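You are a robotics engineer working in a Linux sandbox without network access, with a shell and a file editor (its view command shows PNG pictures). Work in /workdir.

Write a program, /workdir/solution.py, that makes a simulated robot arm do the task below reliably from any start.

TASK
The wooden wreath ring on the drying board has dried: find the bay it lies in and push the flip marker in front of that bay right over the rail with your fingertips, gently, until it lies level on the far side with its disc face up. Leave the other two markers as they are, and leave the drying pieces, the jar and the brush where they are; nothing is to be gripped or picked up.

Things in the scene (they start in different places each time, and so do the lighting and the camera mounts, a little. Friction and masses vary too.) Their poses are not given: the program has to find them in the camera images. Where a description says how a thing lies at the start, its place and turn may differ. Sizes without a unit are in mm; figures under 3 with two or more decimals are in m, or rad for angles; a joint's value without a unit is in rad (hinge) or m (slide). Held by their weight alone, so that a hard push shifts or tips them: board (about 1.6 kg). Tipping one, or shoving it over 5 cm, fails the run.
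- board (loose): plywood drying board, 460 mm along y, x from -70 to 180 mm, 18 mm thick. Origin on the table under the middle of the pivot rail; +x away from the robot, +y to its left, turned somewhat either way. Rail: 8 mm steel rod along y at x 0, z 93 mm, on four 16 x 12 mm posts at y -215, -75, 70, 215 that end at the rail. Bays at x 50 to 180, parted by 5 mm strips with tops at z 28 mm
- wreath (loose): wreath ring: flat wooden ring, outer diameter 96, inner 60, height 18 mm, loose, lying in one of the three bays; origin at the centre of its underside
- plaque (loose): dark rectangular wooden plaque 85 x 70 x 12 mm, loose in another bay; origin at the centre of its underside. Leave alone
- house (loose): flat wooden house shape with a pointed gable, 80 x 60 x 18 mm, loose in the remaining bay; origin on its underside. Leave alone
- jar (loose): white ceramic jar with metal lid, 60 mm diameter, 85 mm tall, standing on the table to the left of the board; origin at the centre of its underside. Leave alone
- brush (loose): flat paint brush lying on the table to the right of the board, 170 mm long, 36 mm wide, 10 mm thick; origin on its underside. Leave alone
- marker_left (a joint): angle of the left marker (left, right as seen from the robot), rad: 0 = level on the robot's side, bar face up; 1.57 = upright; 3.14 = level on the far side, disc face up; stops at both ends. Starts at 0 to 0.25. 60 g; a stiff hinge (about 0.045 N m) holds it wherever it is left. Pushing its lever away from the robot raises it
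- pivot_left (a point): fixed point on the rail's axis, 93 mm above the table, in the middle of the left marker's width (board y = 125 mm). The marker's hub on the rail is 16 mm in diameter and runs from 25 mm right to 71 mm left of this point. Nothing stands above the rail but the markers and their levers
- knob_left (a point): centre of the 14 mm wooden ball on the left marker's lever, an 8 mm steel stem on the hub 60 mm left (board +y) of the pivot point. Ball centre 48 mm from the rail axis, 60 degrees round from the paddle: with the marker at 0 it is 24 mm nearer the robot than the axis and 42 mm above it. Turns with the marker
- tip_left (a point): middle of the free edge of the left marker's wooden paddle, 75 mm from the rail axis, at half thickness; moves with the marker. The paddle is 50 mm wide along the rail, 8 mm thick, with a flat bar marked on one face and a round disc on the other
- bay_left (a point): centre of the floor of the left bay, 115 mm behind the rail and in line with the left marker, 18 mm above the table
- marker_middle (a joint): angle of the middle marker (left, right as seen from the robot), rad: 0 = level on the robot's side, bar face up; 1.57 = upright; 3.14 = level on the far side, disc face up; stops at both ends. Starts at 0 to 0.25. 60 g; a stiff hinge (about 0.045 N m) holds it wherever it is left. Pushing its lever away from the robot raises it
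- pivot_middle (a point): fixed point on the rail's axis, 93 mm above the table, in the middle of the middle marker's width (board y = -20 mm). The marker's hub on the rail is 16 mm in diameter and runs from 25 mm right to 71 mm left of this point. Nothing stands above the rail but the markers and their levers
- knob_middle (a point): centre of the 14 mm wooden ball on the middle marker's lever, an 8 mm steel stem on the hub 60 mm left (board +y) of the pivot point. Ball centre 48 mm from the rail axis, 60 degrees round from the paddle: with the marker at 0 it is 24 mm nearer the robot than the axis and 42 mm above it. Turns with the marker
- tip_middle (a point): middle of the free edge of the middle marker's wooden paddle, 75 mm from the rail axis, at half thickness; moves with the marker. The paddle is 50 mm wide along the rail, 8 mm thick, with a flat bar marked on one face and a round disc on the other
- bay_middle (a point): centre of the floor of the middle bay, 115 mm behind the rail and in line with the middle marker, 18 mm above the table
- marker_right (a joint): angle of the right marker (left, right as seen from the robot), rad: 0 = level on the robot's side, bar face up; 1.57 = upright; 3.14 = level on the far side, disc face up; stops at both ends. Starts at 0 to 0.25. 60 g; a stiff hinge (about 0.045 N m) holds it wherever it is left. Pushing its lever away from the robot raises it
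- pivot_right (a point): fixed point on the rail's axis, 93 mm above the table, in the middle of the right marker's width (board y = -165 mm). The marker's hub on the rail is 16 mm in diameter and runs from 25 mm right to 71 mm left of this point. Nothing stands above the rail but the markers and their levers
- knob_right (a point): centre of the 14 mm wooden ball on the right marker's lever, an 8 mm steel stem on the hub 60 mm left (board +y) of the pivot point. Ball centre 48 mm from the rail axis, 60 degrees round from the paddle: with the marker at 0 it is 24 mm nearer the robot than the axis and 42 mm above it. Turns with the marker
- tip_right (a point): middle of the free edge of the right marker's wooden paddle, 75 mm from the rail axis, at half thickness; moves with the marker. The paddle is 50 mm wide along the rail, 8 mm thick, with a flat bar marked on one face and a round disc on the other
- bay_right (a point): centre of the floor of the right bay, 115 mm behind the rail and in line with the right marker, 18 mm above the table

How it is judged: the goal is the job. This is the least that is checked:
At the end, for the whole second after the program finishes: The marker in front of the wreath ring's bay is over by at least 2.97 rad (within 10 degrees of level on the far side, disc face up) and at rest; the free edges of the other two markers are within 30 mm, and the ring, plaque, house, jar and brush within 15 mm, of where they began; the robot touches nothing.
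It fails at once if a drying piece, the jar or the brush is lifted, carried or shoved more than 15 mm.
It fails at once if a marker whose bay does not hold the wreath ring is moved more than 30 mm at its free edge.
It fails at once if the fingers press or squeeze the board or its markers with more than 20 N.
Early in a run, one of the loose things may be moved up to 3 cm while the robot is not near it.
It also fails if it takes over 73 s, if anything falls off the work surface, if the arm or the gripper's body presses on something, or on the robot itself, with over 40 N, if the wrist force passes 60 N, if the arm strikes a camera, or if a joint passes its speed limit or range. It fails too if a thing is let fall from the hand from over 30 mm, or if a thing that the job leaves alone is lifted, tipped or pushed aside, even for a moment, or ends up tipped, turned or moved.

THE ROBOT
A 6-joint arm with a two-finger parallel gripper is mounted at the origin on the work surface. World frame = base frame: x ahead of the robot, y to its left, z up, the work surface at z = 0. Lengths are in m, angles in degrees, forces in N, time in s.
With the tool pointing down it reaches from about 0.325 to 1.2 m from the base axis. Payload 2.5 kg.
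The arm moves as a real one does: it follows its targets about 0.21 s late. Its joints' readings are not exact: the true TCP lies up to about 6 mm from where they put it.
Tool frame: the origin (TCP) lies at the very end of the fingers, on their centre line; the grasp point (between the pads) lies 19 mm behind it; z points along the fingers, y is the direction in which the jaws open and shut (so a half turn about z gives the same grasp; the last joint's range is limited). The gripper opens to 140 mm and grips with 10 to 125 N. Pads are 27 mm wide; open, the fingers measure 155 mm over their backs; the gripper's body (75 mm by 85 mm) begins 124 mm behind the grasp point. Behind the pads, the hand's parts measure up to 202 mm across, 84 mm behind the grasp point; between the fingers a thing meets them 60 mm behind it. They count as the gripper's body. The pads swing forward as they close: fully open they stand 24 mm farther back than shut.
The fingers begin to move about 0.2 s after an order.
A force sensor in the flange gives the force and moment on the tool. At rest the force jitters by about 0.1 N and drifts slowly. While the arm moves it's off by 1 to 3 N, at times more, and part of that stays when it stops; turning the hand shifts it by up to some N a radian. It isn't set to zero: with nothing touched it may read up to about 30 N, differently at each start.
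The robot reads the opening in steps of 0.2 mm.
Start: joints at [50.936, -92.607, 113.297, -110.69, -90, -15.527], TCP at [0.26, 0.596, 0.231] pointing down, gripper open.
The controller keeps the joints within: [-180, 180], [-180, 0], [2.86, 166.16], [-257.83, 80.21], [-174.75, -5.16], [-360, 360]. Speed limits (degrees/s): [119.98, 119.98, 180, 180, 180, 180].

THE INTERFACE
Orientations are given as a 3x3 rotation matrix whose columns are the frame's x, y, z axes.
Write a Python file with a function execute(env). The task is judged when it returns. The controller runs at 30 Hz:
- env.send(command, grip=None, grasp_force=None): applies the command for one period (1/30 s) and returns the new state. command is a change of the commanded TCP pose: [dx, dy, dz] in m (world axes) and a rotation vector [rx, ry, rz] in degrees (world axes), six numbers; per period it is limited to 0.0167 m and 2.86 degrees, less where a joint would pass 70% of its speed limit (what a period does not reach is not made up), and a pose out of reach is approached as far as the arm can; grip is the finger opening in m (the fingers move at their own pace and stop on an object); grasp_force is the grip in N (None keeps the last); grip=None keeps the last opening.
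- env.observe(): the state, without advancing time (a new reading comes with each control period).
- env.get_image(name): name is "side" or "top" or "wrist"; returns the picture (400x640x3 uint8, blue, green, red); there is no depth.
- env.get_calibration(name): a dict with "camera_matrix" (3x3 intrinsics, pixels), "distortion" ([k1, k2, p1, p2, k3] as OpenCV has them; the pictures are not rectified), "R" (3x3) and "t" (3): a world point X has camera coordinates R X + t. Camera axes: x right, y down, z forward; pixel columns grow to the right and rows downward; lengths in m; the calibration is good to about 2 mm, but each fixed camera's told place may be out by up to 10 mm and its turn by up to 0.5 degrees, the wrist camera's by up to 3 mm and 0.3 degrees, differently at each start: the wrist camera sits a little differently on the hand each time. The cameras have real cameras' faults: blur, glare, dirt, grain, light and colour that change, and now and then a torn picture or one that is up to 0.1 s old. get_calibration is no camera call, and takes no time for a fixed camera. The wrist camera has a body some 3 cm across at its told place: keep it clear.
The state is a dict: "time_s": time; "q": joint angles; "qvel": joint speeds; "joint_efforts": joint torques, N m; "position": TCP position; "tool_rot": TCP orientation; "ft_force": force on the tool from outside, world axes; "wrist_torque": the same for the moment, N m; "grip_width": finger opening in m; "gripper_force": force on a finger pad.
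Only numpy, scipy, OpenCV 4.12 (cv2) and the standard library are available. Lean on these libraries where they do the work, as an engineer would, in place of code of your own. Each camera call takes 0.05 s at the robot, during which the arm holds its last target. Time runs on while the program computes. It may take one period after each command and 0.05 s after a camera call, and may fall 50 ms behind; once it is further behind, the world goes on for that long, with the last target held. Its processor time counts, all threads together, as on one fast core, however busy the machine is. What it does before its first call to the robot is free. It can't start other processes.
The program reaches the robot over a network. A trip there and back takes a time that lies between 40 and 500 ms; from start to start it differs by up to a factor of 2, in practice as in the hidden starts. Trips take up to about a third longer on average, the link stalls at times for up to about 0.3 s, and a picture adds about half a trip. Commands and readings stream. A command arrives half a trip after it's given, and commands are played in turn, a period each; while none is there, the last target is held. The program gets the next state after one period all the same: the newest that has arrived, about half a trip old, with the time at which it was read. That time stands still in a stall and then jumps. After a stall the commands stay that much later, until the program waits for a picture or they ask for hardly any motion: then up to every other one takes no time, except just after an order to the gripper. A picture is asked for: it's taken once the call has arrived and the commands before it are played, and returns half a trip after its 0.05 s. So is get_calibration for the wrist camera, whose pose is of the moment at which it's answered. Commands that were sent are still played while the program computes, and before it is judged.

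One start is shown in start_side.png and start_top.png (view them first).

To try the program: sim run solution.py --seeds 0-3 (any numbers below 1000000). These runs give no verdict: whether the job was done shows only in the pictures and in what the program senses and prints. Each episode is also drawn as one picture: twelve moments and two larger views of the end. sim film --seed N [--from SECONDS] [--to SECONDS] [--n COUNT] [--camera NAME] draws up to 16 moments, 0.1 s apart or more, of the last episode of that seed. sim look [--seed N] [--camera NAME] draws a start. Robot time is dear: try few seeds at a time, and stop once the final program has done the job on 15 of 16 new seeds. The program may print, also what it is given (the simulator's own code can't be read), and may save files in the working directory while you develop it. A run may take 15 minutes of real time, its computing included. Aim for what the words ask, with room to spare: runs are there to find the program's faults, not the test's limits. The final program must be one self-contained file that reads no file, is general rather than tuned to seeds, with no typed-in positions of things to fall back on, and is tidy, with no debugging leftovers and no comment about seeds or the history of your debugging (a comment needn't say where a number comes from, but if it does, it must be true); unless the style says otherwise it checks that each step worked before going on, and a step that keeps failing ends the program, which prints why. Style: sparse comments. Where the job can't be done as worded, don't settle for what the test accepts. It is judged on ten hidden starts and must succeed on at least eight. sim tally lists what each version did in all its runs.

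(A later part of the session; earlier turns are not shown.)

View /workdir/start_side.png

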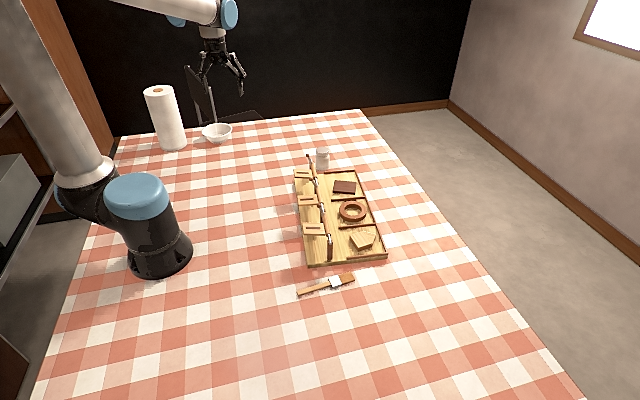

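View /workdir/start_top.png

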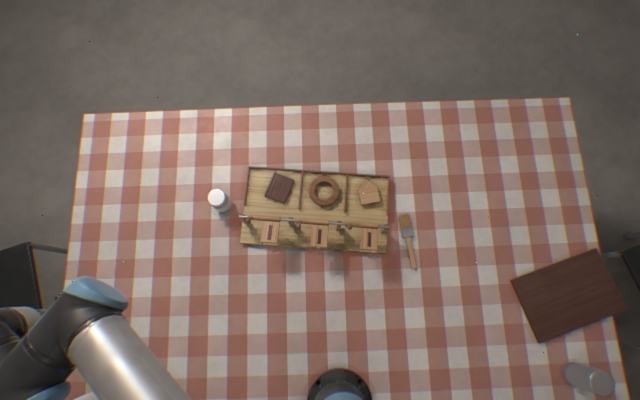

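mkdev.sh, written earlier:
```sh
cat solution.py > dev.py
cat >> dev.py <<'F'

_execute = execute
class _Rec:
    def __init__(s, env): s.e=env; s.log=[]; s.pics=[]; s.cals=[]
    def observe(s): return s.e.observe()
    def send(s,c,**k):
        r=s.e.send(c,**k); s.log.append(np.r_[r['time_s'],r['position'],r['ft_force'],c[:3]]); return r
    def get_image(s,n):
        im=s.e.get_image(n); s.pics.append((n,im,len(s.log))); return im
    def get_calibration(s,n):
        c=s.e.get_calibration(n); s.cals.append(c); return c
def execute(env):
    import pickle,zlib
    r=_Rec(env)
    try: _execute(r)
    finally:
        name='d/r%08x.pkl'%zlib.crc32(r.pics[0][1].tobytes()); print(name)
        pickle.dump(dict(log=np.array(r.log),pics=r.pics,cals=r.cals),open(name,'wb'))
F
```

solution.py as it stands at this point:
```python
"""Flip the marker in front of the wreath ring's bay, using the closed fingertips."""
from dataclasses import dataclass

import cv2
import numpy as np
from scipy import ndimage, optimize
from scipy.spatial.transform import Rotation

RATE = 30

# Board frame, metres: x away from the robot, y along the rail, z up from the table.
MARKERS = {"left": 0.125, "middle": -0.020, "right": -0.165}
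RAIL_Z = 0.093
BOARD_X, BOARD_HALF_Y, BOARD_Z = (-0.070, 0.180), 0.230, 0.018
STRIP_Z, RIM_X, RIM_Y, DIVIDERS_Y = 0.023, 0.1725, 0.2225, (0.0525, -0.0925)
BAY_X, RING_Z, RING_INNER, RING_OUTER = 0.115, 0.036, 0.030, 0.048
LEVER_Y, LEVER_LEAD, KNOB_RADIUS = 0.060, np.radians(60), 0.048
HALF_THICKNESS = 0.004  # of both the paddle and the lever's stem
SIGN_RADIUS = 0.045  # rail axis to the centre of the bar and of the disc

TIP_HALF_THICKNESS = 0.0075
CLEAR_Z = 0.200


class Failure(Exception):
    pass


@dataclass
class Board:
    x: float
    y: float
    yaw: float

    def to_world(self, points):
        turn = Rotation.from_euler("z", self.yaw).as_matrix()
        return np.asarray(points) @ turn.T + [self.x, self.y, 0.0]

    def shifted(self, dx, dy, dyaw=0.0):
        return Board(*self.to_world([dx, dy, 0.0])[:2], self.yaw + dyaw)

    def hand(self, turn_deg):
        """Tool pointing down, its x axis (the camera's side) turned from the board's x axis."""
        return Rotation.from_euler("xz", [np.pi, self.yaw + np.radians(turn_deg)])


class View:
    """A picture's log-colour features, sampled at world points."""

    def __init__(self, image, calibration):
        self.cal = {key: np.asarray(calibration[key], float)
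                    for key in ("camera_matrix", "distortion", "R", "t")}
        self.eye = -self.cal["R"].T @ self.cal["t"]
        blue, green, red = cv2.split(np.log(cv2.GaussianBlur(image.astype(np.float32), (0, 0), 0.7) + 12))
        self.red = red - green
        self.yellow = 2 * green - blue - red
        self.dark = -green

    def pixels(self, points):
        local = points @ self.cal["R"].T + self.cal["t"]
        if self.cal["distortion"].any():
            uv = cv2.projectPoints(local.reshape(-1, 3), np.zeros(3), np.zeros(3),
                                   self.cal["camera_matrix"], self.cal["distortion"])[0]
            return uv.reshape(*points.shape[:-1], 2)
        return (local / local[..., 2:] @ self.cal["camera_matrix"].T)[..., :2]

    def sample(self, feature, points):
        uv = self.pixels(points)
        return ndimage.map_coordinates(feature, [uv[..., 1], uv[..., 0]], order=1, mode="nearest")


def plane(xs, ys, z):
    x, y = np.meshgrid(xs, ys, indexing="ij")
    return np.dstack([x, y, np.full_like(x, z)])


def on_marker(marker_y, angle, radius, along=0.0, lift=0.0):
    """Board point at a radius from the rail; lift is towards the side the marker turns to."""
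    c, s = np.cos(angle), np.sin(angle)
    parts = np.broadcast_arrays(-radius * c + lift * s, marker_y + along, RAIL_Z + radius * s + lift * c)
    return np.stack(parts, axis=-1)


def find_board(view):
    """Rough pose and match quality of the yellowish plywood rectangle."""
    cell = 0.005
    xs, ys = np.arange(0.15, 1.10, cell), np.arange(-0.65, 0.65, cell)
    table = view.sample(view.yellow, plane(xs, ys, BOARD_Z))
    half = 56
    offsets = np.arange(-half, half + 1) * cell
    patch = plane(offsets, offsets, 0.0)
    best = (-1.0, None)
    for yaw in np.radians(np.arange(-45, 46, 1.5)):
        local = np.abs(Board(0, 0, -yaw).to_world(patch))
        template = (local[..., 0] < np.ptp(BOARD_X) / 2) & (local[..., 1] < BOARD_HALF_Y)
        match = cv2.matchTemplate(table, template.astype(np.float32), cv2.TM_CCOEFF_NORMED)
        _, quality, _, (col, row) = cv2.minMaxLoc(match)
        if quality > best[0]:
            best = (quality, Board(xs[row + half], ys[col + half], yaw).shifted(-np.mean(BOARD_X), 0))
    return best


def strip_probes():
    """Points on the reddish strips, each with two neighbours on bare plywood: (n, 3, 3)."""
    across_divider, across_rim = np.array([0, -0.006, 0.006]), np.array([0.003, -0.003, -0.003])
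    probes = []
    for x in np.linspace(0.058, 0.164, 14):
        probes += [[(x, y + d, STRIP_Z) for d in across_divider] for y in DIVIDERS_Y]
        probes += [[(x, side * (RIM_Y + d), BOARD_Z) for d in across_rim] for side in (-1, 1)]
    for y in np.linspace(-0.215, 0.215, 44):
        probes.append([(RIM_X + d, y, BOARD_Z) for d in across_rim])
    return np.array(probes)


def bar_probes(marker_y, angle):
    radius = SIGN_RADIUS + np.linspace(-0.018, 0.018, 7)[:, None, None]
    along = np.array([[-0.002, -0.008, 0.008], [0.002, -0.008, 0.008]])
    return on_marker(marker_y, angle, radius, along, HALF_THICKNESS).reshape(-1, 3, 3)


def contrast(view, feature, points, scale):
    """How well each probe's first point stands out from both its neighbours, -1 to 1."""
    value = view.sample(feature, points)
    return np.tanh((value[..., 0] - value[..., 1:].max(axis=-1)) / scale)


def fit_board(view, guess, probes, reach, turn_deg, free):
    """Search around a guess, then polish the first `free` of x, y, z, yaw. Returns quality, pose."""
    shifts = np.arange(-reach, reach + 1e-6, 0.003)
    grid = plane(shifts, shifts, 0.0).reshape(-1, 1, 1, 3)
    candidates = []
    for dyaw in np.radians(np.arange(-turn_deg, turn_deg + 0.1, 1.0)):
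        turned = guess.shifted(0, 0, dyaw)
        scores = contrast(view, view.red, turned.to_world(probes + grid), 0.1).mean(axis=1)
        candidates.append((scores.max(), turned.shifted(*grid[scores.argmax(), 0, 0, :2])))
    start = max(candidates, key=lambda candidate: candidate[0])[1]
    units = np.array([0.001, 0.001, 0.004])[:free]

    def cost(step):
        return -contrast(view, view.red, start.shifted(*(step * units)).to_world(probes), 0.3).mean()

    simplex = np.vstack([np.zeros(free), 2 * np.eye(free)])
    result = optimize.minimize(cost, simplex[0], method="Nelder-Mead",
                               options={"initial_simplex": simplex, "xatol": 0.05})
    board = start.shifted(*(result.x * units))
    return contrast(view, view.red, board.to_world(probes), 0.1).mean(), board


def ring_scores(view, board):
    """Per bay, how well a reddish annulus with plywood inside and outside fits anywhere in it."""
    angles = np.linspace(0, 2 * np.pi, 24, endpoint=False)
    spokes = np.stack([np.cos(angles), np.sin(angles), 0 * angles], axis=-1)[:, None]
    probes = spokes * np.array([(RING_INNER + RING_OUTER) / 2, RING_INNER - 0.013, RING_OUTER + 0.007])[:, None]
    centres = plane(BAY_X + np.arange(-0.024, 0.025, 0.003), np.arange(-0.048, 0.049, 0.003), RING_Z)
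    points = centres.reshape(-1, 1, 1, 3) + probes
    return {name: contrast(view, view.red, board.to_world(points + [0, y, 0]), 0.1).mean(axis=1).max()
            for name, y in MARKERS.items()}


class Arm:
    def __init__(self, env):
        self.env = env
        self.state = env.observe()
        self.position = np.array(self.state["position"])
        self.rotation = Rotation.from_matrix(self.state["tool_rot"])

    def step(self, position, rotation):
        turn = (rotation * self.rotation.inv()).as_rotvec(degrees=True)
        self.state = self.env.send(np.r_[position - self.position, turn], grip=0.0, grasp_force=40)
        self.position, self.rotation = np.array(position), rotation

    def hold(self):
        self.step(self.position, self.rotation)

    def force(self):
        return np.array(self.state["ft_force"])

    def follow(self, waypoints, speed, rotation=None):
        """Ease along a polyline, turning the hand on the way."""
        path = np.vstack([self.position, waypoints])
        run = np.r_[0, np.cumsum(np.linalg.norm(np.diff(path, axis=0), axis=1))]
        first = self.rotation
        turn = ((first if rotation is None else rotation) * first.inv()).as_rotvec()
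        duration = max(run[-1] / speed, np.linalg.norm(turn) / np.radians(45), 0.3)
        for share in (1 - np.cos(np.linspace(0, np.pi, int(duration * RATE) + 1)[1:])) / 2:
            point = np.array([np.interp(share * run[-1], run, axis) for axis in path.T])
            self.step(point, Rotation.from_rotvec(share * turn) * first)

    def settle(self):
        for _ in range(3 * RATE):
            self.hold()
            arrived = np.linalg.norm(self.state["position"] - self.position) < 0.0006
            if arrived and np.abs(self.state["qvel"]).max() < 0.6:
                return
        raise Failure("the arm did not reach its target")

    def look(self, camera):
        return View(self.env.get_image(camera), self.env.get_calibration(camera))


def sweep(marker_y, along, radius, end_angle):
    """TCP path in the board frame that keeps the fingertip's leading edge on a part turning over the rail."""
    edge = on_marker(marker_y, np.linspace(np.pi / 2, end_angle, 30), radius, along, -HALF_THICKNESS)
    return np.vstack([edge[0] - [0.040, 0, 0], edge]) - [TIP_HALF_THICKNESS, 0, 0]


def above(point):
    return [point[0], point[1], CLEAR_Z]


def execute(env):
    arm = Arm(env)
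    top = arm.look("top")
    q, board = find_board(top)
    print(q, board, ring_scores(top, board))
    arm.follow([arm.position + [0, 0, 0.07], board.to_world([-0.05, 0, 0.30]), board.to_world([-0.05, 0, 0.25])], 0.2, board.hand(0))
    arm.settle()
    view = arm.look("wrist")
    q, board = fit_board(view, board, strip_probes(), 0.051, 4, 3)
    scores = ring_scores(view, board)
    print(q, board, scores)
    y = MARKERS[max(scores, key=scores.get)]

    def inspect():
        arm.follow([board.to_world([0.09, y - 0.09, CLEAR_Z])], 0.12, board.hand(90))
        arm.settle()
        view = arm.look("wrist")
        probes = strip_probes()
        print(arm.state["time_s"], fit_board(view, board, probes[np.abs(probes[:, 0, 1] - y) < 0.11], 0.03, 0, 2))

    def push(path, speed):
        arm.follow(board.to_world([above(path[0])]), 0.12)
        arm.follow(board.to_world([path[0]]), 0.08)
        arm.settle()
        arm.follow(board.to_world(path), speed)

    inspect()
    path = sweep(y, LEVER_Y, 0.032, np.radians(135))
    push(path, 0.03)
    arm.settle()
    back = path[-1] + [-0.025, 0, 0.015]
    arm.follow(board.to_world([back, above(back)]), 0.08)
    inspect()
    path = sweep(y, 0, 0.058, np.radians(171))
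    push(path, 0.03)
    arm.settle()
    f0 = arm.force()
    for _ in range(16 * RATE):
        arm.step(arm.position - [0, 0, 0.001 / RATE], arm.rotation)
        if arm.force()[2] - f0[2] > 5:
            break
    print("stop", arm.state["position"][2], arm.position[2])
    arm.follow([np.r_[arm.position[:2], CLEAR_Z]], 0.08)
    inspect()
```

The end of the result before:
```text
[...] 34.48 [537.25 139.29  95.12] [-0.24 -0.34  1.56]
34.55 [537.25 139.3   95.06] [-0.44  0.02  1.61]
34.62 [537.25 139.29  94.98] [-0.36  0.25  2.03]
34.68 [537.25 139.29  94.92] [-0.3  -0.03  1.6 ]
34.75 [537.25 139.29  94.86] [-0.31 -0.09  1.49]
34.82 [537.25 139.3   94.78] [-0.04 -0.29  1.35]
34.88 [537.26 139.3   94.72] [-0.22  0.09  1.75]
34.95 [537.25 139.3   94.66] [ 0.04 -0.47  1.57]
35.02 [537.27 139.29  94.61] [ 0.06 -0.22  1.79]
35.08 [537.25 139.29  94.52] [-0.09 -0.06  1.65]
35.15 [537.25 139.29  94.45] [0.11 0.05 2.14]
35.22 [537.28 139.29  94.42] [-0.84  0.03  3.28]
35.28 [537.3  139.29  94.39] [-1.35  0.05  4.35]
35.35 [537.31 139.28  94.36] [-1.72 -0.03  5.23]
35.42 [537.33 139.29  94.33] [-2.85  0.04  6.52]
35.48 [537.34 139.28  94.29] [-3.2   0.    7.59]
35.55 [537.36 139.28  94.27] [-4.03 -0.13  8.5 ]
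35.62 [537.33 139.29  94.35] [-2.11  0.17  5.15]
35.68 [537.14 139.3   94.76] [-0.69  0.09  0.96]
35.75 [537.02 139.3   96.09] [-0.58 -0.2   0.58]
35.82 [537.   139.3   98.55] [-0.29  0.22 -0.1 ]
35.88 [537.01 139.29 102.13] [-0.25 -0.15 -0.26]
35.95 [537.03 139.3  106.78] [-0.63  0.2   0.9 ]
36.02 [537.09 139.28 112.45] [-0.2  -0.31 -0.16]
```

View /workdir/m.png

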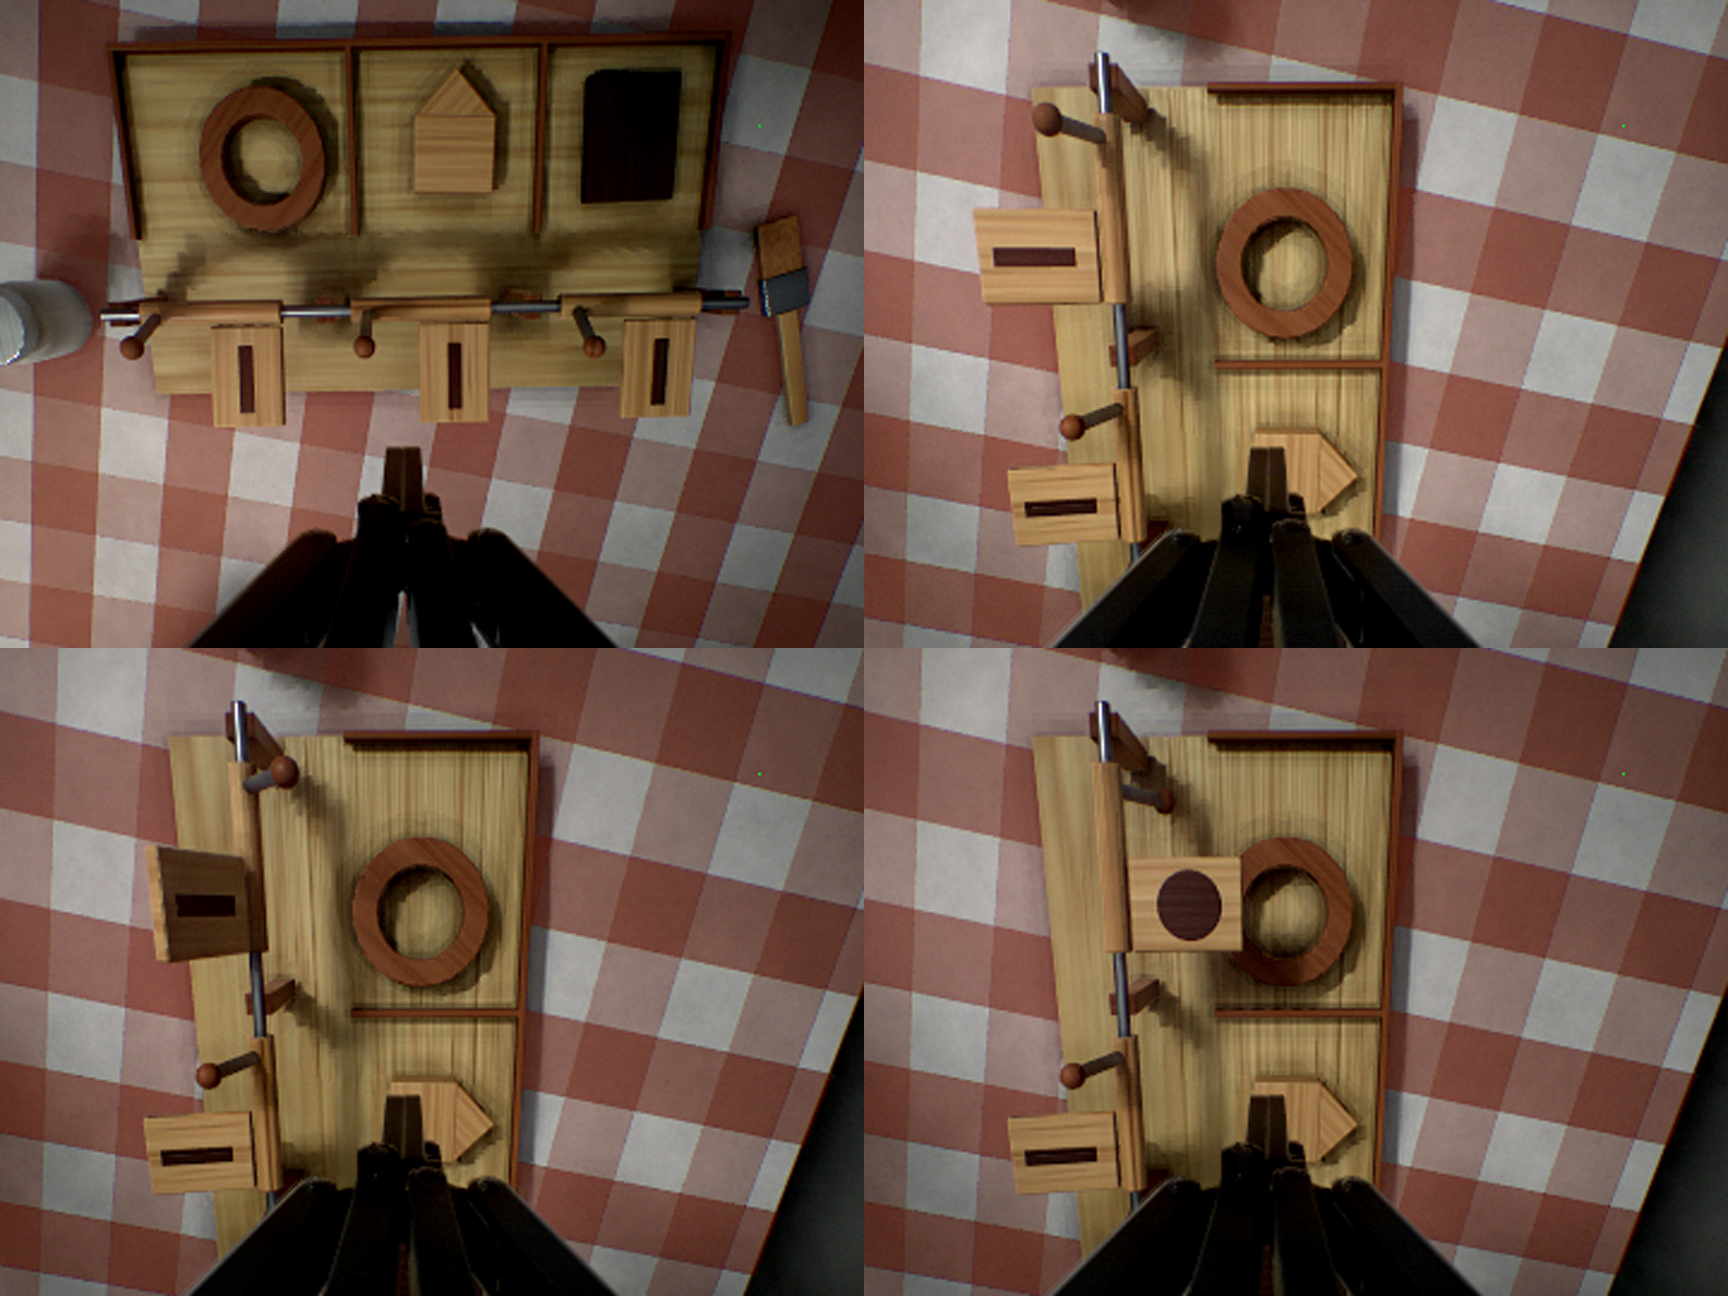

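```bash
cd /workdir; cat > solution.py <<'E'
"""Flip the marker in front of the wreath ring's bay, using the closed fingertips.

The lever is pushed until the paddle is nearly upright, then the paddle itself is swept
over the rail and eased down until its stop is felt.
"""
from collections import deque
from dataclasses import dataclass

import cv2
import numpy as np
from scipy import ndimage, optimize
from scipy.spatial.transform import Rotation

RATE = 30

# Board frame, metres: x away from the robot, y along the rail, z up from the table.
MARKERS = {"left": 0.125, "middle": -0.020, "right": -0.165}
RAIL_Z = 0.093
BOARD_X, BOARD_HALF_Y, BOARD_Z = (-0.070, 0.180), 0.230, 0.018
RIM_INNER_X, RIM_INNER_Y = 0.1725, 0.2225
DIVIDERS_Y, DIVIDER_MID_Z = (0.0525, -0.0925), 0.023
BAY_X, RING_Z, RING_INNER, RING_OUTER = 0.115, 0.036, 0.030, 0.048
LEVER_Y, LEVER_LEAD, KNOB_REACH = 0.060, np.radians(60), 0.048
HALF_THICKNESS = 0.004  # of both the paddle and the lever's stem
SIGN_REACH, BAR_HALF_LENGTH, DISC_RADIUS = 0.043, 0.023, 0.019

TIP_HALF_THICKNESS = 0.0075
CLEAR_Z = 0.200  # fingertip height that clears an upright paddle
HEIGHT_DOUBT = 0.009  # the stop is felt for within this of its nominal height
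MAX_LEAD = 0.0005  # bounds the force on the stop whatever the link's delay
STOP_FORCE, BUMP_FORCE = 2.5, 8.0
RAISED, OVER = np.radians(62), np.radians(168)
MAX_PUSHES, LAST_PUSH_TIME = 5, 50.0


class Failure(Exception):
    pass


class Bump(Exception):
    pass


@dataclass
class Board:
    x: float
    y: float
    yaw: float

    def to_world(self, points):
        turn = Rotation.from_euler("z", self.yaw).as_matrix()
        return np.asarray(points) @ turn.T + [self.x, self.y, 0.0]

    def shifted(self, dx, dy, dyaw=0.0):
        return Board(*self.to_world([dx, dy, 0.0])[:2], self.yaw + dyaw)

    def hand(self, turn_deg):
        """Tool pointing down, its x axis (the camera's side) turned from the board's x axis."""
        return Rotation.from_euler("xz", [np.pi, self.yaw + np.radians(turn_deg)])


class View:
    """A picture's log-colour features, sampled at world points."""

    def __init__(self, image, calibration):
        self.cal = {key: np.asarray(calibration[key], float)
                    for key in ("camera_matrix", "distortion", "R", "t")}
        self.eye = -self.cal["R"].T @ self.cal["t"]
        smooth = cv2.GaussianBlur(image.astype(np.float32), (0, 0), 0.7)
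        blue, green, red = cv2.split(np.log(smooth + 12))
        self.red = red - green
        self.yellow = 2 * green - blue - red
        self.dark = -green

    def pixels(self, points):
        local = points.reshape(-1, 3) @ self.cal["R"].T + self.cal["t"]
        if self.cal["distortion"].any():
            return cv2.projectPoints(local, np.zeros(3), np.zeros(3),
                                     self.cal["camera_matrix"], self.cal["distortion"])[0][:, 0]
        return local / local[:, 2:] @ self.cal["camera_matrix"][:2].T

    def sample(self, feature, points):
        values = ndimage.map_coordinates(feature, self.pixels(points).T[::-1], order=1, mode="nearest")
        return values.reshape(points.shape[:-1])

    def contrast(self, feature, probes, scale=0.1):
        """How well probes (..., n, k, 3) stand out at their first point from their others, -1 to 1."""
        values = self.sample(feature, probes)
        return np.tanh((values[..., 0] - values[..., 1:].max(axis=-1)) / scale).mean(axis=-1)


def plane(xs, ys, z):
    x, y = np.meshgrid(xs, ys, indexing="ij")
    return np.dstack([x, y, np.full_like(x, z)])


def spokes(count, radii):
    """Level probes around the origin: (count, len(radii), 3)."""
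    angles = np.linspace(0, 2 * np.pi, count, endpoint=False)
    return np.stack([np.cos(angles), np.sin(angles), 0 * angles], axis=-1)[:, None] * np.c_[radii]


def on_marker(marker_y, angle, reach, along=0.0, lift=0.0):
    """Board point at a reach from the rail; lift is towards the side the marker turns to."""
    c, s = np.cos(angle), np.sin(angle)
    parts = np.broadcast_arrays(-reach * c + lift * s, marker_y + along, RAIL_Z + reach * s + lift * c)
    return np.stack(parts, axis=-1)


def find_board(view):
    """Match quality and rough pose of the yellowish plywood rectangle."""
    cell, half = 0.005, 56
    xs, ys = np.arange(0.10, 1.15, cell), np.arange(-0.70, 0.70, cell)
    table = view.sample(view.yellow, plane(xs, ys, BOARD_Z))
    offsets = np.arange(-half, half + 1) * cell
    patch = plane(offsets, offsets, 0.0)
    candidates = []
    for yaw in np.radians(np.arange(-45, 46, 1.5)):
        local = np.abs(Board(0, 0, -yaw).to_world(patch))
        template = (local[..., 0] < np.ptp(BOARD_X) / 2) & (local[..., 1] < BOARD_HALF_Y)
        match = cv2.matchTemplate(table, template.astype(np.float32), cv2.TM_CCOEFF_NORMED)
        _, quality, _, (col, row) = cv2.minMaxLoc(match)
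        centred = Board(xs[row + half], ys[col + half], yaw)
        candidates.append((quality, centred.shifted(-np.mean(BOARD_X), 0)))
    return max(candidates, key=lambda candidate: candidate[0])


def strip_probes():
    """Points on the reddish strips, each with two neighbours on bare plywood."""
    across_divider, across_rim = (0, -0.006, 0.006), (0.003, -0.003, -0.003)
    probes = []
    for x in np.linspace(0.058, 0.164, 10):
        probes += [[(x, y + d, DIVIDER_MID_Z) for d in across_divider] for y in DIVIDERS_Y]
        probes += [[(x, side * (RIM_INNER_Y + d), BOARD_Z) for d in across_rim] for side in (-1, 1)]
    for y in np.linspace(-0.215, 0.215, 36):
        probes.append([(RIM_INNER_X + d, y, BOARD_Z) for d in across_rim])
    return np.array(probes)


def fit_board(view, guess, probes, reach, turn_deg):
    """Search around a guess, then polish; turn_deg 0 keeps its yaw. Returns quality and pose."""
    shifts = np.arange(-reach, reach + 1e-6, 0.003)
    grid = plane(shifts, shifts, 0.0).reshape(-1, 1, 1, 3)
    candidates = []
    for dyaw in np.radians(np.arange(-turn_deg, turn_deg + 1)):
        turned = guess.shifted(0, 0, dyaw)
        scores = view.contrast(view.red, turned.to_world(probes + grid))
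        candidates.append((scores.max(), turned.shifted(*grid[scores.argmax(), 0, 0, :2])))
    start = max(candidates, key=lambda candidate: candidate[0])[1]
    units = np.array([0.001, 0.001, 0.004] if turn_deg else [0.001, 0.001])

    def cost(step):
        return -view.contrast(view.red, start.shifted(*(step * units)).to_world(probes), scale=0.3)

    simplex = np.vstack([np.zeros(len(units)), 2 * np.eye(len(units))])
    result = optimize.minimize(cost, simplex[0], method="Nelder-Mead",
                               options={"initial_simplex": simplex, "xatol": 0.05})
    board = start.shifted(*(result.x * units))
    return view.contrast(view.red, board.to_world(probes)), board


def ring_scores(view, board):
    """Per bay, how well a reddish annulus with plywood inside and outside fits anywhere in it."""
    probes = spokes(24, [(RING_INNER + RING_OUTER) / 2, RING_INNER - 0.013, RING_OUTER + 0.007])
    centres = plane(BAY_X + np.arange(-0.024, 0.025, 0.003), np.arange(-0.048, 0.049, 0.003), RING_Z)
    points = centres.reshape(-1, 1, 1, 3) + probes
    return np.array([view.contrast(view.red, board.to_world(points + [0, y, 0])).max()
                     for y in MARKERS.values()])


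def marker_angle(view, board, marker_y):
    """Match quality and angle, from the knob and from the bar or the disc, whichever faces the camera."""
    bar = [[(r, 0), (r, -0.009), (r, 0.009)] for r in np.linspace(-0.019, 0.019, 6)]
    bar += [[(end * (BAR_HALF_LENGTH + d), 0) for d in (-0.004, 0.004, 0.004)] for end in (-1, -1, 1, 1)]
    bar, disc = np.array(bar), spokes(16, [DISC_RADIUS - 0.003, DISC_RADIUS + 0.003])
    knob = spokes(12, [0.004, 0.010])
    candidates = []
    for angle in np.radians(np.arange(0, 181)):
        pivot, off_bar_face = board.to_world(on_marker(marker_y, angle, 0.0, lift=np.array([0, 1])))
        bar_seen = (off_bar_face - pivot) @ (view.eye - pivot) > 0
        sign, lift = (bar, HALF_THICKNESS) if bar_seen else (disc, -HALF_THICKNESS)
        sign_at = on_marker(marker_y, angle, SIGN_REACH + sign[..., 0], sign[..., 1], lift)
        knob_at = on_marker(marker_y, angle + LEVER_LEAD, KNOB_REACH, LEVER_Y) + knob
        quality = (0.65 * view.contrast(view.dark, board.to_world(sign_at), scale=0.4)
                   + 0.35 * view.contrast(view.red, board.to_world(knob_at), scale=0.2))
        candidates.append((quality, angle))
    return max(candidates)


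class Arm:
    """Streams targets with the fingers shut and keeps track of the commanded pose."""

    def __init__(self, env):
        self.env = env
        self.state = env.observe()
        self.position = np.array(self.state["position"])
        self.rotation = Rotation.from_matrix(self.state["tool_rot"])

    def step(self, position, rotation):
        turn = (rotation * self.rotation.inv()).as_rotvec(degrees=True)
        self.state = self.env.send(np.r_[position - self.position, turn], grip=0.0, grasp_force=40)
        self.position, self.rotation = np.array(position), rotation

    def force(self):
        return np.array(self.state["ft_force"])

    def follow(self, waypoints, speed, rotation=None, guarded=False):
        """Ease along a polyline, turning the hand on the way."""
        path = np.vstack([self.position, waypoints])
        run = np.r_[0, np.cumsum(np.linalg.norm(np.diff(path, axis=0), axis=1))]
        first, free_force = self.rotation, self.force()
        turn = ((first if rotation is None else rotation) * first.inv()).as_rotvec()
        duration = max(run[-1] / speed, np.linalg.norm(turn) / np.radians(45), 0.3)
        for share in (1 - np.cos(np.linspace(0, np.pi, int(duration * RATE) + 1)[1:])) / 2:
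            point = np.array([np.interp(share * run[-1], run, axis) for axis in path.T])
            self.step(point, Rotation.from_rotvec(share * turn) * first)
            if guarded and np.linalg.norm(self.force() - free_force) > BUMP_FORCE:
                raise Bump

    def settle(self, tolerance=0.0006):
        for _ in range(4 * RATE):
            self.step(self.position, self.rotation)
            arrived = np.linalg.norm(self.state["position"] - self.position) < tolerance
            if arrived and np.abs(self.state["qvel"]).max() < 0.6:
                return
        raise Failure("the arm did not reach its target")

    def feel_down(self, lowest, speed=0.0012):
        """Creep down until the force rises sharply; False if it never does."""
        rest = self.force()[2]
        recent = deque([rest] * RATE, maxlen=RATE)
        for _ in range(20 * RATE):
            target = max(self.position[2] - speed / RATE, self.state["position"][2] - MAX_LEAD)
            if target < lowest:
                break
            self.step(np.r_[self.position[:2], min(target, self.position[2])], self.rotation)
            recent.append(self.force()[2])
            if recent[-1] - np.median(recent) > STOP_FORCE:
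                return True
            if recent[-1] - rest > BUMP_FORCE:
                raise Bump
        return False

    def lift(self):
        """Release the contact at once, then rise clear of the markers."""
        self.step(self.position + [0, 0, 0.001], self.rotation)
        self.follow([np.r_[self.position[:2], CLEAR_Z]], 0.10)

    def look(self, camera):
        return View(self.env.get_image(camera), self.env.get_calibration(camera))

    def look_from(self, position, rotation):
        self.follow([position], 0.15, rotation)
        self.settle()
        return self.look("wrist")


def locate(arm):
    """Rough board pose and ring evidence from a fixed camera."""
    for camera in ("top", "top", "side", "side"):
        view = arm.look(camera)
        quality, board = find_board(view)
        if quality > 0.45:
            return board, ring_scores(view, board)
    raise Failure("the fixed cameras do not show the board")


def survey(arm, guess, distant_scores):
    """Accurate board pose and the ring's bay, with the whole board in the wrist camera's view."""
    for dy, z in ((0.0, 0.25), (0.04, 0.27), (-0.04, 0.29)):
        view = arm.look_from(guess.to_world([-0.05, dy, z]), guess.hand(0))
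        quality, board = fit_board(view, guess, strip_probes(), 0.054, 6)
        if quality < 0.6:
            continue
        scores = (2 * ring_scores(view, board) + distant_scores) / 3
        second, best = np.sort(scores)[-2:]
        if best > 0.55 and best - second > 0.2:
            return board, list(MARKERS)[scores.argmax()]
    raise Failure("the wrist camera does not show the board and the ring clearly")


def inspect(arm, guess, marker_y):
    """Board pose near one marker and that marker's angle, with the hand turned for pushing."""
    probes = strip_probes()
    probes = probes[np.abs(probes[:, 0, 1] - marker_y) < 0.11]
    for x, dy in ((0.09, -0.09), (0.13, -0.11), (0.05, -0.07)):
        view = arm.look_from(guess.to_world([x, marker_y + dy, CLEAR_Z]), guess.hand(90))
        fit_quality, board = fit_board(view, guess, probes, 0.036, 0)
        angle_quality, angle = marker_angle(view, board, marker_y)
        if fit_quality > 0.5 and angle_quality > 0.35:
            return board, angle
    raise Failure("the wrist camera does not show the marker clearly")


def sweep(arm, board, marker_y, along, reach, run_up, end_angle):
    """Come down on the robot's side, then carry the fingertip's leading edge over the rail in an arc."""
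    arc = on_marker(marker_y, np.linspace(np.pi / 2, end_angle, 30), reach, along, -HALF_THICKNESS)
    path = board.to_world(np.vstack([arc[0] - [run_up, 0, 0], arc]) - [TIP_HALF_THICKNESS, 0, 0])
    arm.follow([np.r_[path[0, :2], CLEAR_Z]], 0.15)
    arm.follow(path[:1], 0.07, guarded=True)
    arm.settle()
    arm.follow(path, 0.03, guarded=True)
    arm.settle(tolerance=0.0002)


def raise_by_lever(arm, board, marker_y):
    sweep(arm, board, marker_y, LEVER_Y, 0.032, 0.040, np.radians(80) + LEVER_LEAD)


def lay_paddle_down(arm, board, marker_y):
    """True if the far stop was felt."""
    reach = 0.058
    sweep(arm, board, marker_y, 0.0, reach, 0.048, np.pi - np.arcsin(HEIGHT_DOUBT / reach))
    return arm.feel_down(RAIL_Z + HALF_THICKNESS - HEIGHT_DOUBT)


def flip_marker(arm):
    board, distant_scores = locate(arm)
    travel_z = 0.30
    arm.follow([np.r_[arm.position[:2], travel_z], board.to_world([-0.05, 0, travel_z])], 0.2, board.hand(0))
    surveyed, bay = survey(arm, board, distant_scores)
    print(f"The ring lies in the {bay} bay.")
    marker_y, stop_felt = MARKERS[bay], False
    for pushes in range(MAX_PUSHES + 1):
        board, angle = inspect(arm, surveyed, marker_y)
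        if np.hypot(board.x - surveyed.x, board.y - surveyed.y) > 0.010:
            print("The board has moved; surveying it again.")
            surveyed, _ = survey(arm, board, distant_scores)
            board, angle = inspect(arm, surveyed, marker_y)
        print(f"The marker is seen at {np.degrees(angle):.0f} degrees.")
        if stop_felt and angle > OVER:
            return
        if pushes == MAX_PUSHES or arm.state["time_s"] > LAST_PUSH_TIME:
            raise Failure(f"the marker is not confirmed level after {pushes} pushes")
        stop_felt = False
        try:
            if angle < RAISED:
                raise_by_lever(arm, board, marker_y)
            else:
                stop_felt = lay_paddle_down(arm, board, marker_y)
        except Bump:
            print("The fingers met too much resistance; backing off.")
        arm.lift()


def execute(env):
    arm = Arm(env)
    try:
        flip_marker(arm)
        print("Done: the marker lies on its far stop, disc face up.")
    except Failure as failure:
        if arm.position[2] < CLEAR_Z - 0.001:
            arm.lift()
        print(f"Stopped: {failure}.")
E
cat > ev.py <<'E'
import pickle,sys,glob,os,time
from solution import *
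import solution as S
np.set_printoptions(precision=2,suppress=True,linewidth=150)
rows=[]
for f in sys.argv[1:]:
    d=pickle.load(open(f,'rb'));L=d['log'];print(f)
    V=[View(p[1],c) for p,c in zip(d['pics'],d['cals'])]
    q,b0=find_board(V[0]);s0=ring_scores(V[0],b0)
    q1,b=fit_board(V[1],b0,strip_probes(),.054,6);s=ring_scores(V[1],b)
    print(' top %.2f'%q,s0,'survey %.2f'%q1,s,'pose %.3f %.3f %.1f'%(b.x,b.y,np.degrees(b.yaw)),'d %.1f %.1f %.1f'%((b.x-b0.x)*1e3,(b.y-b0.y)*1e3,np.degrees(b.yaw-b0.yaw)))
    y=list(MARKERS.values())[s.argmax()];P=strip_probes();P=P[abs(P[:,0,1]-y)<.11]
    row=[cv2.resize(d['pics'][1][1][20:260,190:470],(420,360))]
    for v,p in list(zip(V,d['pics']))[2:]:
        q,bb=fit_board(v,b,P,.036,0);qa,a=marker_angle(v,bb,y)
        print('   fit %.2f d %.1f %.1f  angle %.0f q %.2f'%(q,(bb.x-b.x)*1e3,(bb.y-b.y)*1e3,np.degrees(a),qa))
        im=cv2.resize(p[1][30:210,200:410],None,fx=2,fy=2,interpolation=cv2.INTER_CUBIC)
        pts=np.vstack([on_marker(y,a,np.array([0,0,0,0,.075,.075,.043]),np.array([-.06,-.025,.071,.1,-.025,.025,0])),on_marker(y,a+LEVER_LEAD,.048,.06)])
        for u in v.pixels(bb.to_world(pts)): cv2.circle(im,tuple(np.round((u-[200,30]+.5)*2-.5).astype(int)),2,(0,255,0),-1)
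        row.append(im)
    row=(row+[row[0]*0]*4)[:4];rows.append(np.hstack(row))
    k=L[:,3].argmin();print('   lowest z %.1f t %.1f peak dFz %.1f'%(L[k,3]*1e3,L[k,0],L[k-30:k+10,6].max()-np.median(L[k-60:k-25,6])),'max stall %.2f'%np.diff(L[k-200:k,0]).max(), 'first t %.2f'%L[0,0])
for i in range(0,len(rows),4): cv2.imwrite('m%d.png'%(i//4),np.vstack(rows[i:i+4]))
E
python3 ev.py d/rf23f8541.pkl; python3 - <<'E'
import pickle
from solution import *
o=pickle.load(open('d/p0.pkl','rb'))
v=View(o[1][1],o[1][2]);q,b=find_board(v);print('side',q,b,ring_scores(v,b))
v=View(o[3][1],o[3][2]);q,b=fit_board(v,b,strip_probes(),.054,6);print(q,b,[marker_angle(v,b,y) for y in MARKERS.values()])
v=View(o[8][1],o[8][2]);P=strip_probes();q,b=fit_board(v,b,P[abs(P[:,0,1]-.125)<.11],.036,0);print(q,b,marker_angle(v,b,.125))
E
```

View /workdir/m0.png

```text
d/rf23f8541.pkl
 top 0.76 [0.91 0.12 0.08] survey 0.98 [1.   0.36 0.11] pose 0.514 0.007 11.4 d 7.8 -12.9 0.9
   fit 1.00 d 1.6 -1.4  angle 12 q 0.92
   fit 1.00 d 1.7 -2.5  angle 67 q 0.92
   fit 1.00 d 2.5 -2.1  angle 179 q 0.97
   lowest z 94.3 t 35.5 peak dFz 7.1 max stall 0.04 first t 0.38
side 0.6519690155982971 Board(x=np.float64(0.5409209800839829), y=np.float64(-0.13997704609793135), yaw=np.float64(-0.1832595714594046)) [0.13060354 0.93227035 0.27214205]
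0.90713835 Board(x=np.float64(0.5478235547808218), y=np.float64(-0.12141549111678458), yaw=np.float64(-0.1903853962602179)) [(np.float32(0.8768631), np.float64(0.12217304763960307)), (np.float32(0.94111633), np.float64(0.10471975511965978)), (np.float32(0.9493698), np.float64(0.24434609527920614))]
0.9275335 Board(x=np.float64(0.5491484368064614), y=np.float64(-0.12313081317042132), yaw=np.float64(-0.1903853962602179)) (np.float32(0.8952622), np.float64(0.17453292519943295))
```

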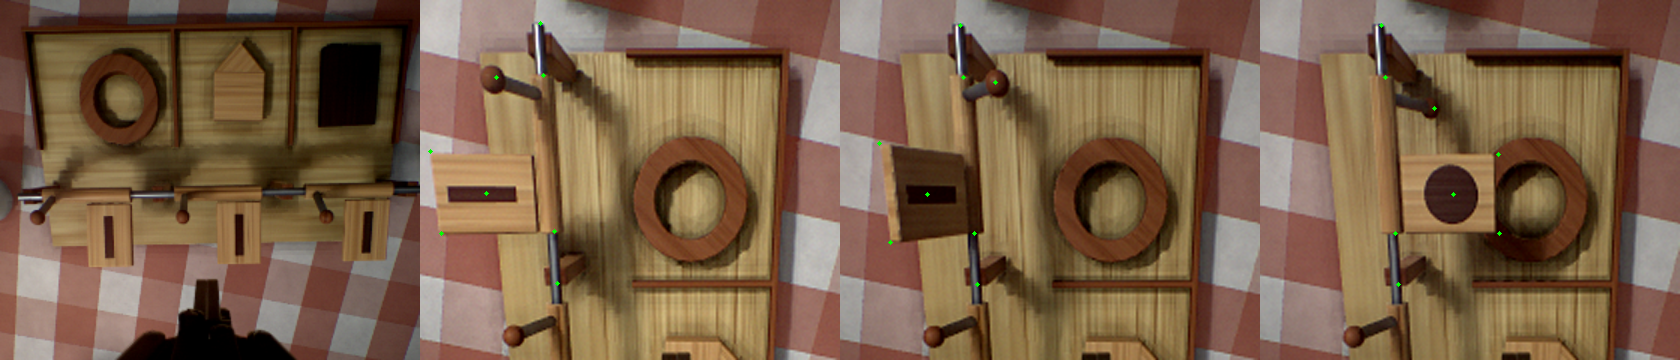

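```bash
cd /workdir; sed -i 's/np.radians(80) + LEVER_LEAD/np.radians(85) + LEVER_LEAD/' solution.py; sh mkdev.sh; sim run dev.py --seeds 2-5 | tee out.txt; python3 ev.py $(grep -o 'd/r.*pkl' out.txt)
```

View /workdir/m0.png

```text
seed 2: ran (19.2 s, 0.55 s of it while the program computed)
  peaks (forces smoothed over 0.04 s; joint_speed as a share of its limit): {'wrist_N': 2.94, 'joint_speed': 0.43}
  printed:
    The ring lies in the middle bay.
    The marker is seen at 9 degrees.
    Stopped: the arm did not reach its target.
    d/radb1d654.pkl
seed 3: ran (37.08 s, 0.54 s of it while the program computed)
  peaks (forces smoothed over 0.04 s; joint_speed as a share of its limit): {'wrist_N': 5.26, 'joint_speed': 0.48}
  printed:
    The ring lies in the right bay.
    The marker is seen at 6 degrees.
    The marker is seen at 82 degrees.
    The marker is seen at 178 degrees.
    Done: the marker lies on its far stop, disc face up.
    d/r067aeed6.pkl
seed 4: ran (10.53 s, 1.7 s of it while the program computed)
  peaks (forces smoothed over 0.04 s; joint_speed as a share of its limit): {'wrist_N': 1.76, 'joint_speed': 0.34}
  printed:
    Stopped: the wrist camera does not show the board and the ring clearly.
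    d/r0e693ca1.pkl
seed 5: ran (9.92 s, 1.69 s of it while the program computed)
  peaks (forces smoothed over 0.04 s; joint_speed as a share of its limit): {'wrist_N': 1.78, 'joint_speed': 0.34}
  printed:
    Stopped: the wrist camera does not show the board and the ring clearly.
    d/r307c0737.pkl
seed 2 drawn, picture: /workdir/pics/film_6_2.png
seed 3 drawn, picture: /workdir/pics/film_6_3.png
seed 4 drawn, picture: /workdir/pics/film_6_4.png
seed 5 drawn, picture: /workdir/pics/film_6_5.png
4 run
d/radb1d654.pkl
 top 0.77 [0.09 0.9  0.09] survey 0.86 [0.22 0.99 0.21] pose 0.548 0.017 -13.3 d -18.6 -1.2 0.2
   fit 0.81 d 9.4 -0.4  angle 9 q 0.85
   lowest z 114.5 t 16.0 peak dFz 0.4 max stall 0.15 first t 0.27
d/r067aeed6.pkl
 top 0.69 [0.09 0.11 0.66] survey 0.81 [0.23 0.24 0.76] pose 0.511 -0.035 -15.1 d -1.0 10.7 -0.1
   fit 0.85 d 3.3 -0.4  angle 6 q 0.91
   fit 0.85 d 3.4 -0.4  angle 82 q 0.97
   fit 0.85 d 3.5 -0.4  angle 178 q 0.91
   lowest z 94.3 t 33.5 peak dFz 5.0 max stall 0.07 first t 0.28
d/r0e693ca1.pkl
 top 0.82 [0.12 0.11 0.15] survey 0.96 [0.24 0.21 0.2 ] pose 0.558 -0.057 -15.9 d 5.3 -2.2 0.6
   fit 0.98 d -0.5 -0.4  angle 9 q 0.76
   fit 0.97 d 0.1 -1.2  angle 8 q 0.86
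Traceback (most recent call last):
  File "/workdir/ev.py", line 22, in <module>
    k=L[:,3].argmin();print('   lowest z %.1f t %.1f peak dFz %.1f'%(L[k,3]*1e3,L[k,0],L[k-30:k+10,6].max()-np.median(L[k-60:k-25,6])),'max stall %.2f'%np.diff(L[k-200:k,0]).max(), 'first t %.2f'%L[0,0])
                                                                                       ~~~~~~~~~~~~~~~~~~^^
ValueError: zero-size array to reduction operation maximum which has no identity
```

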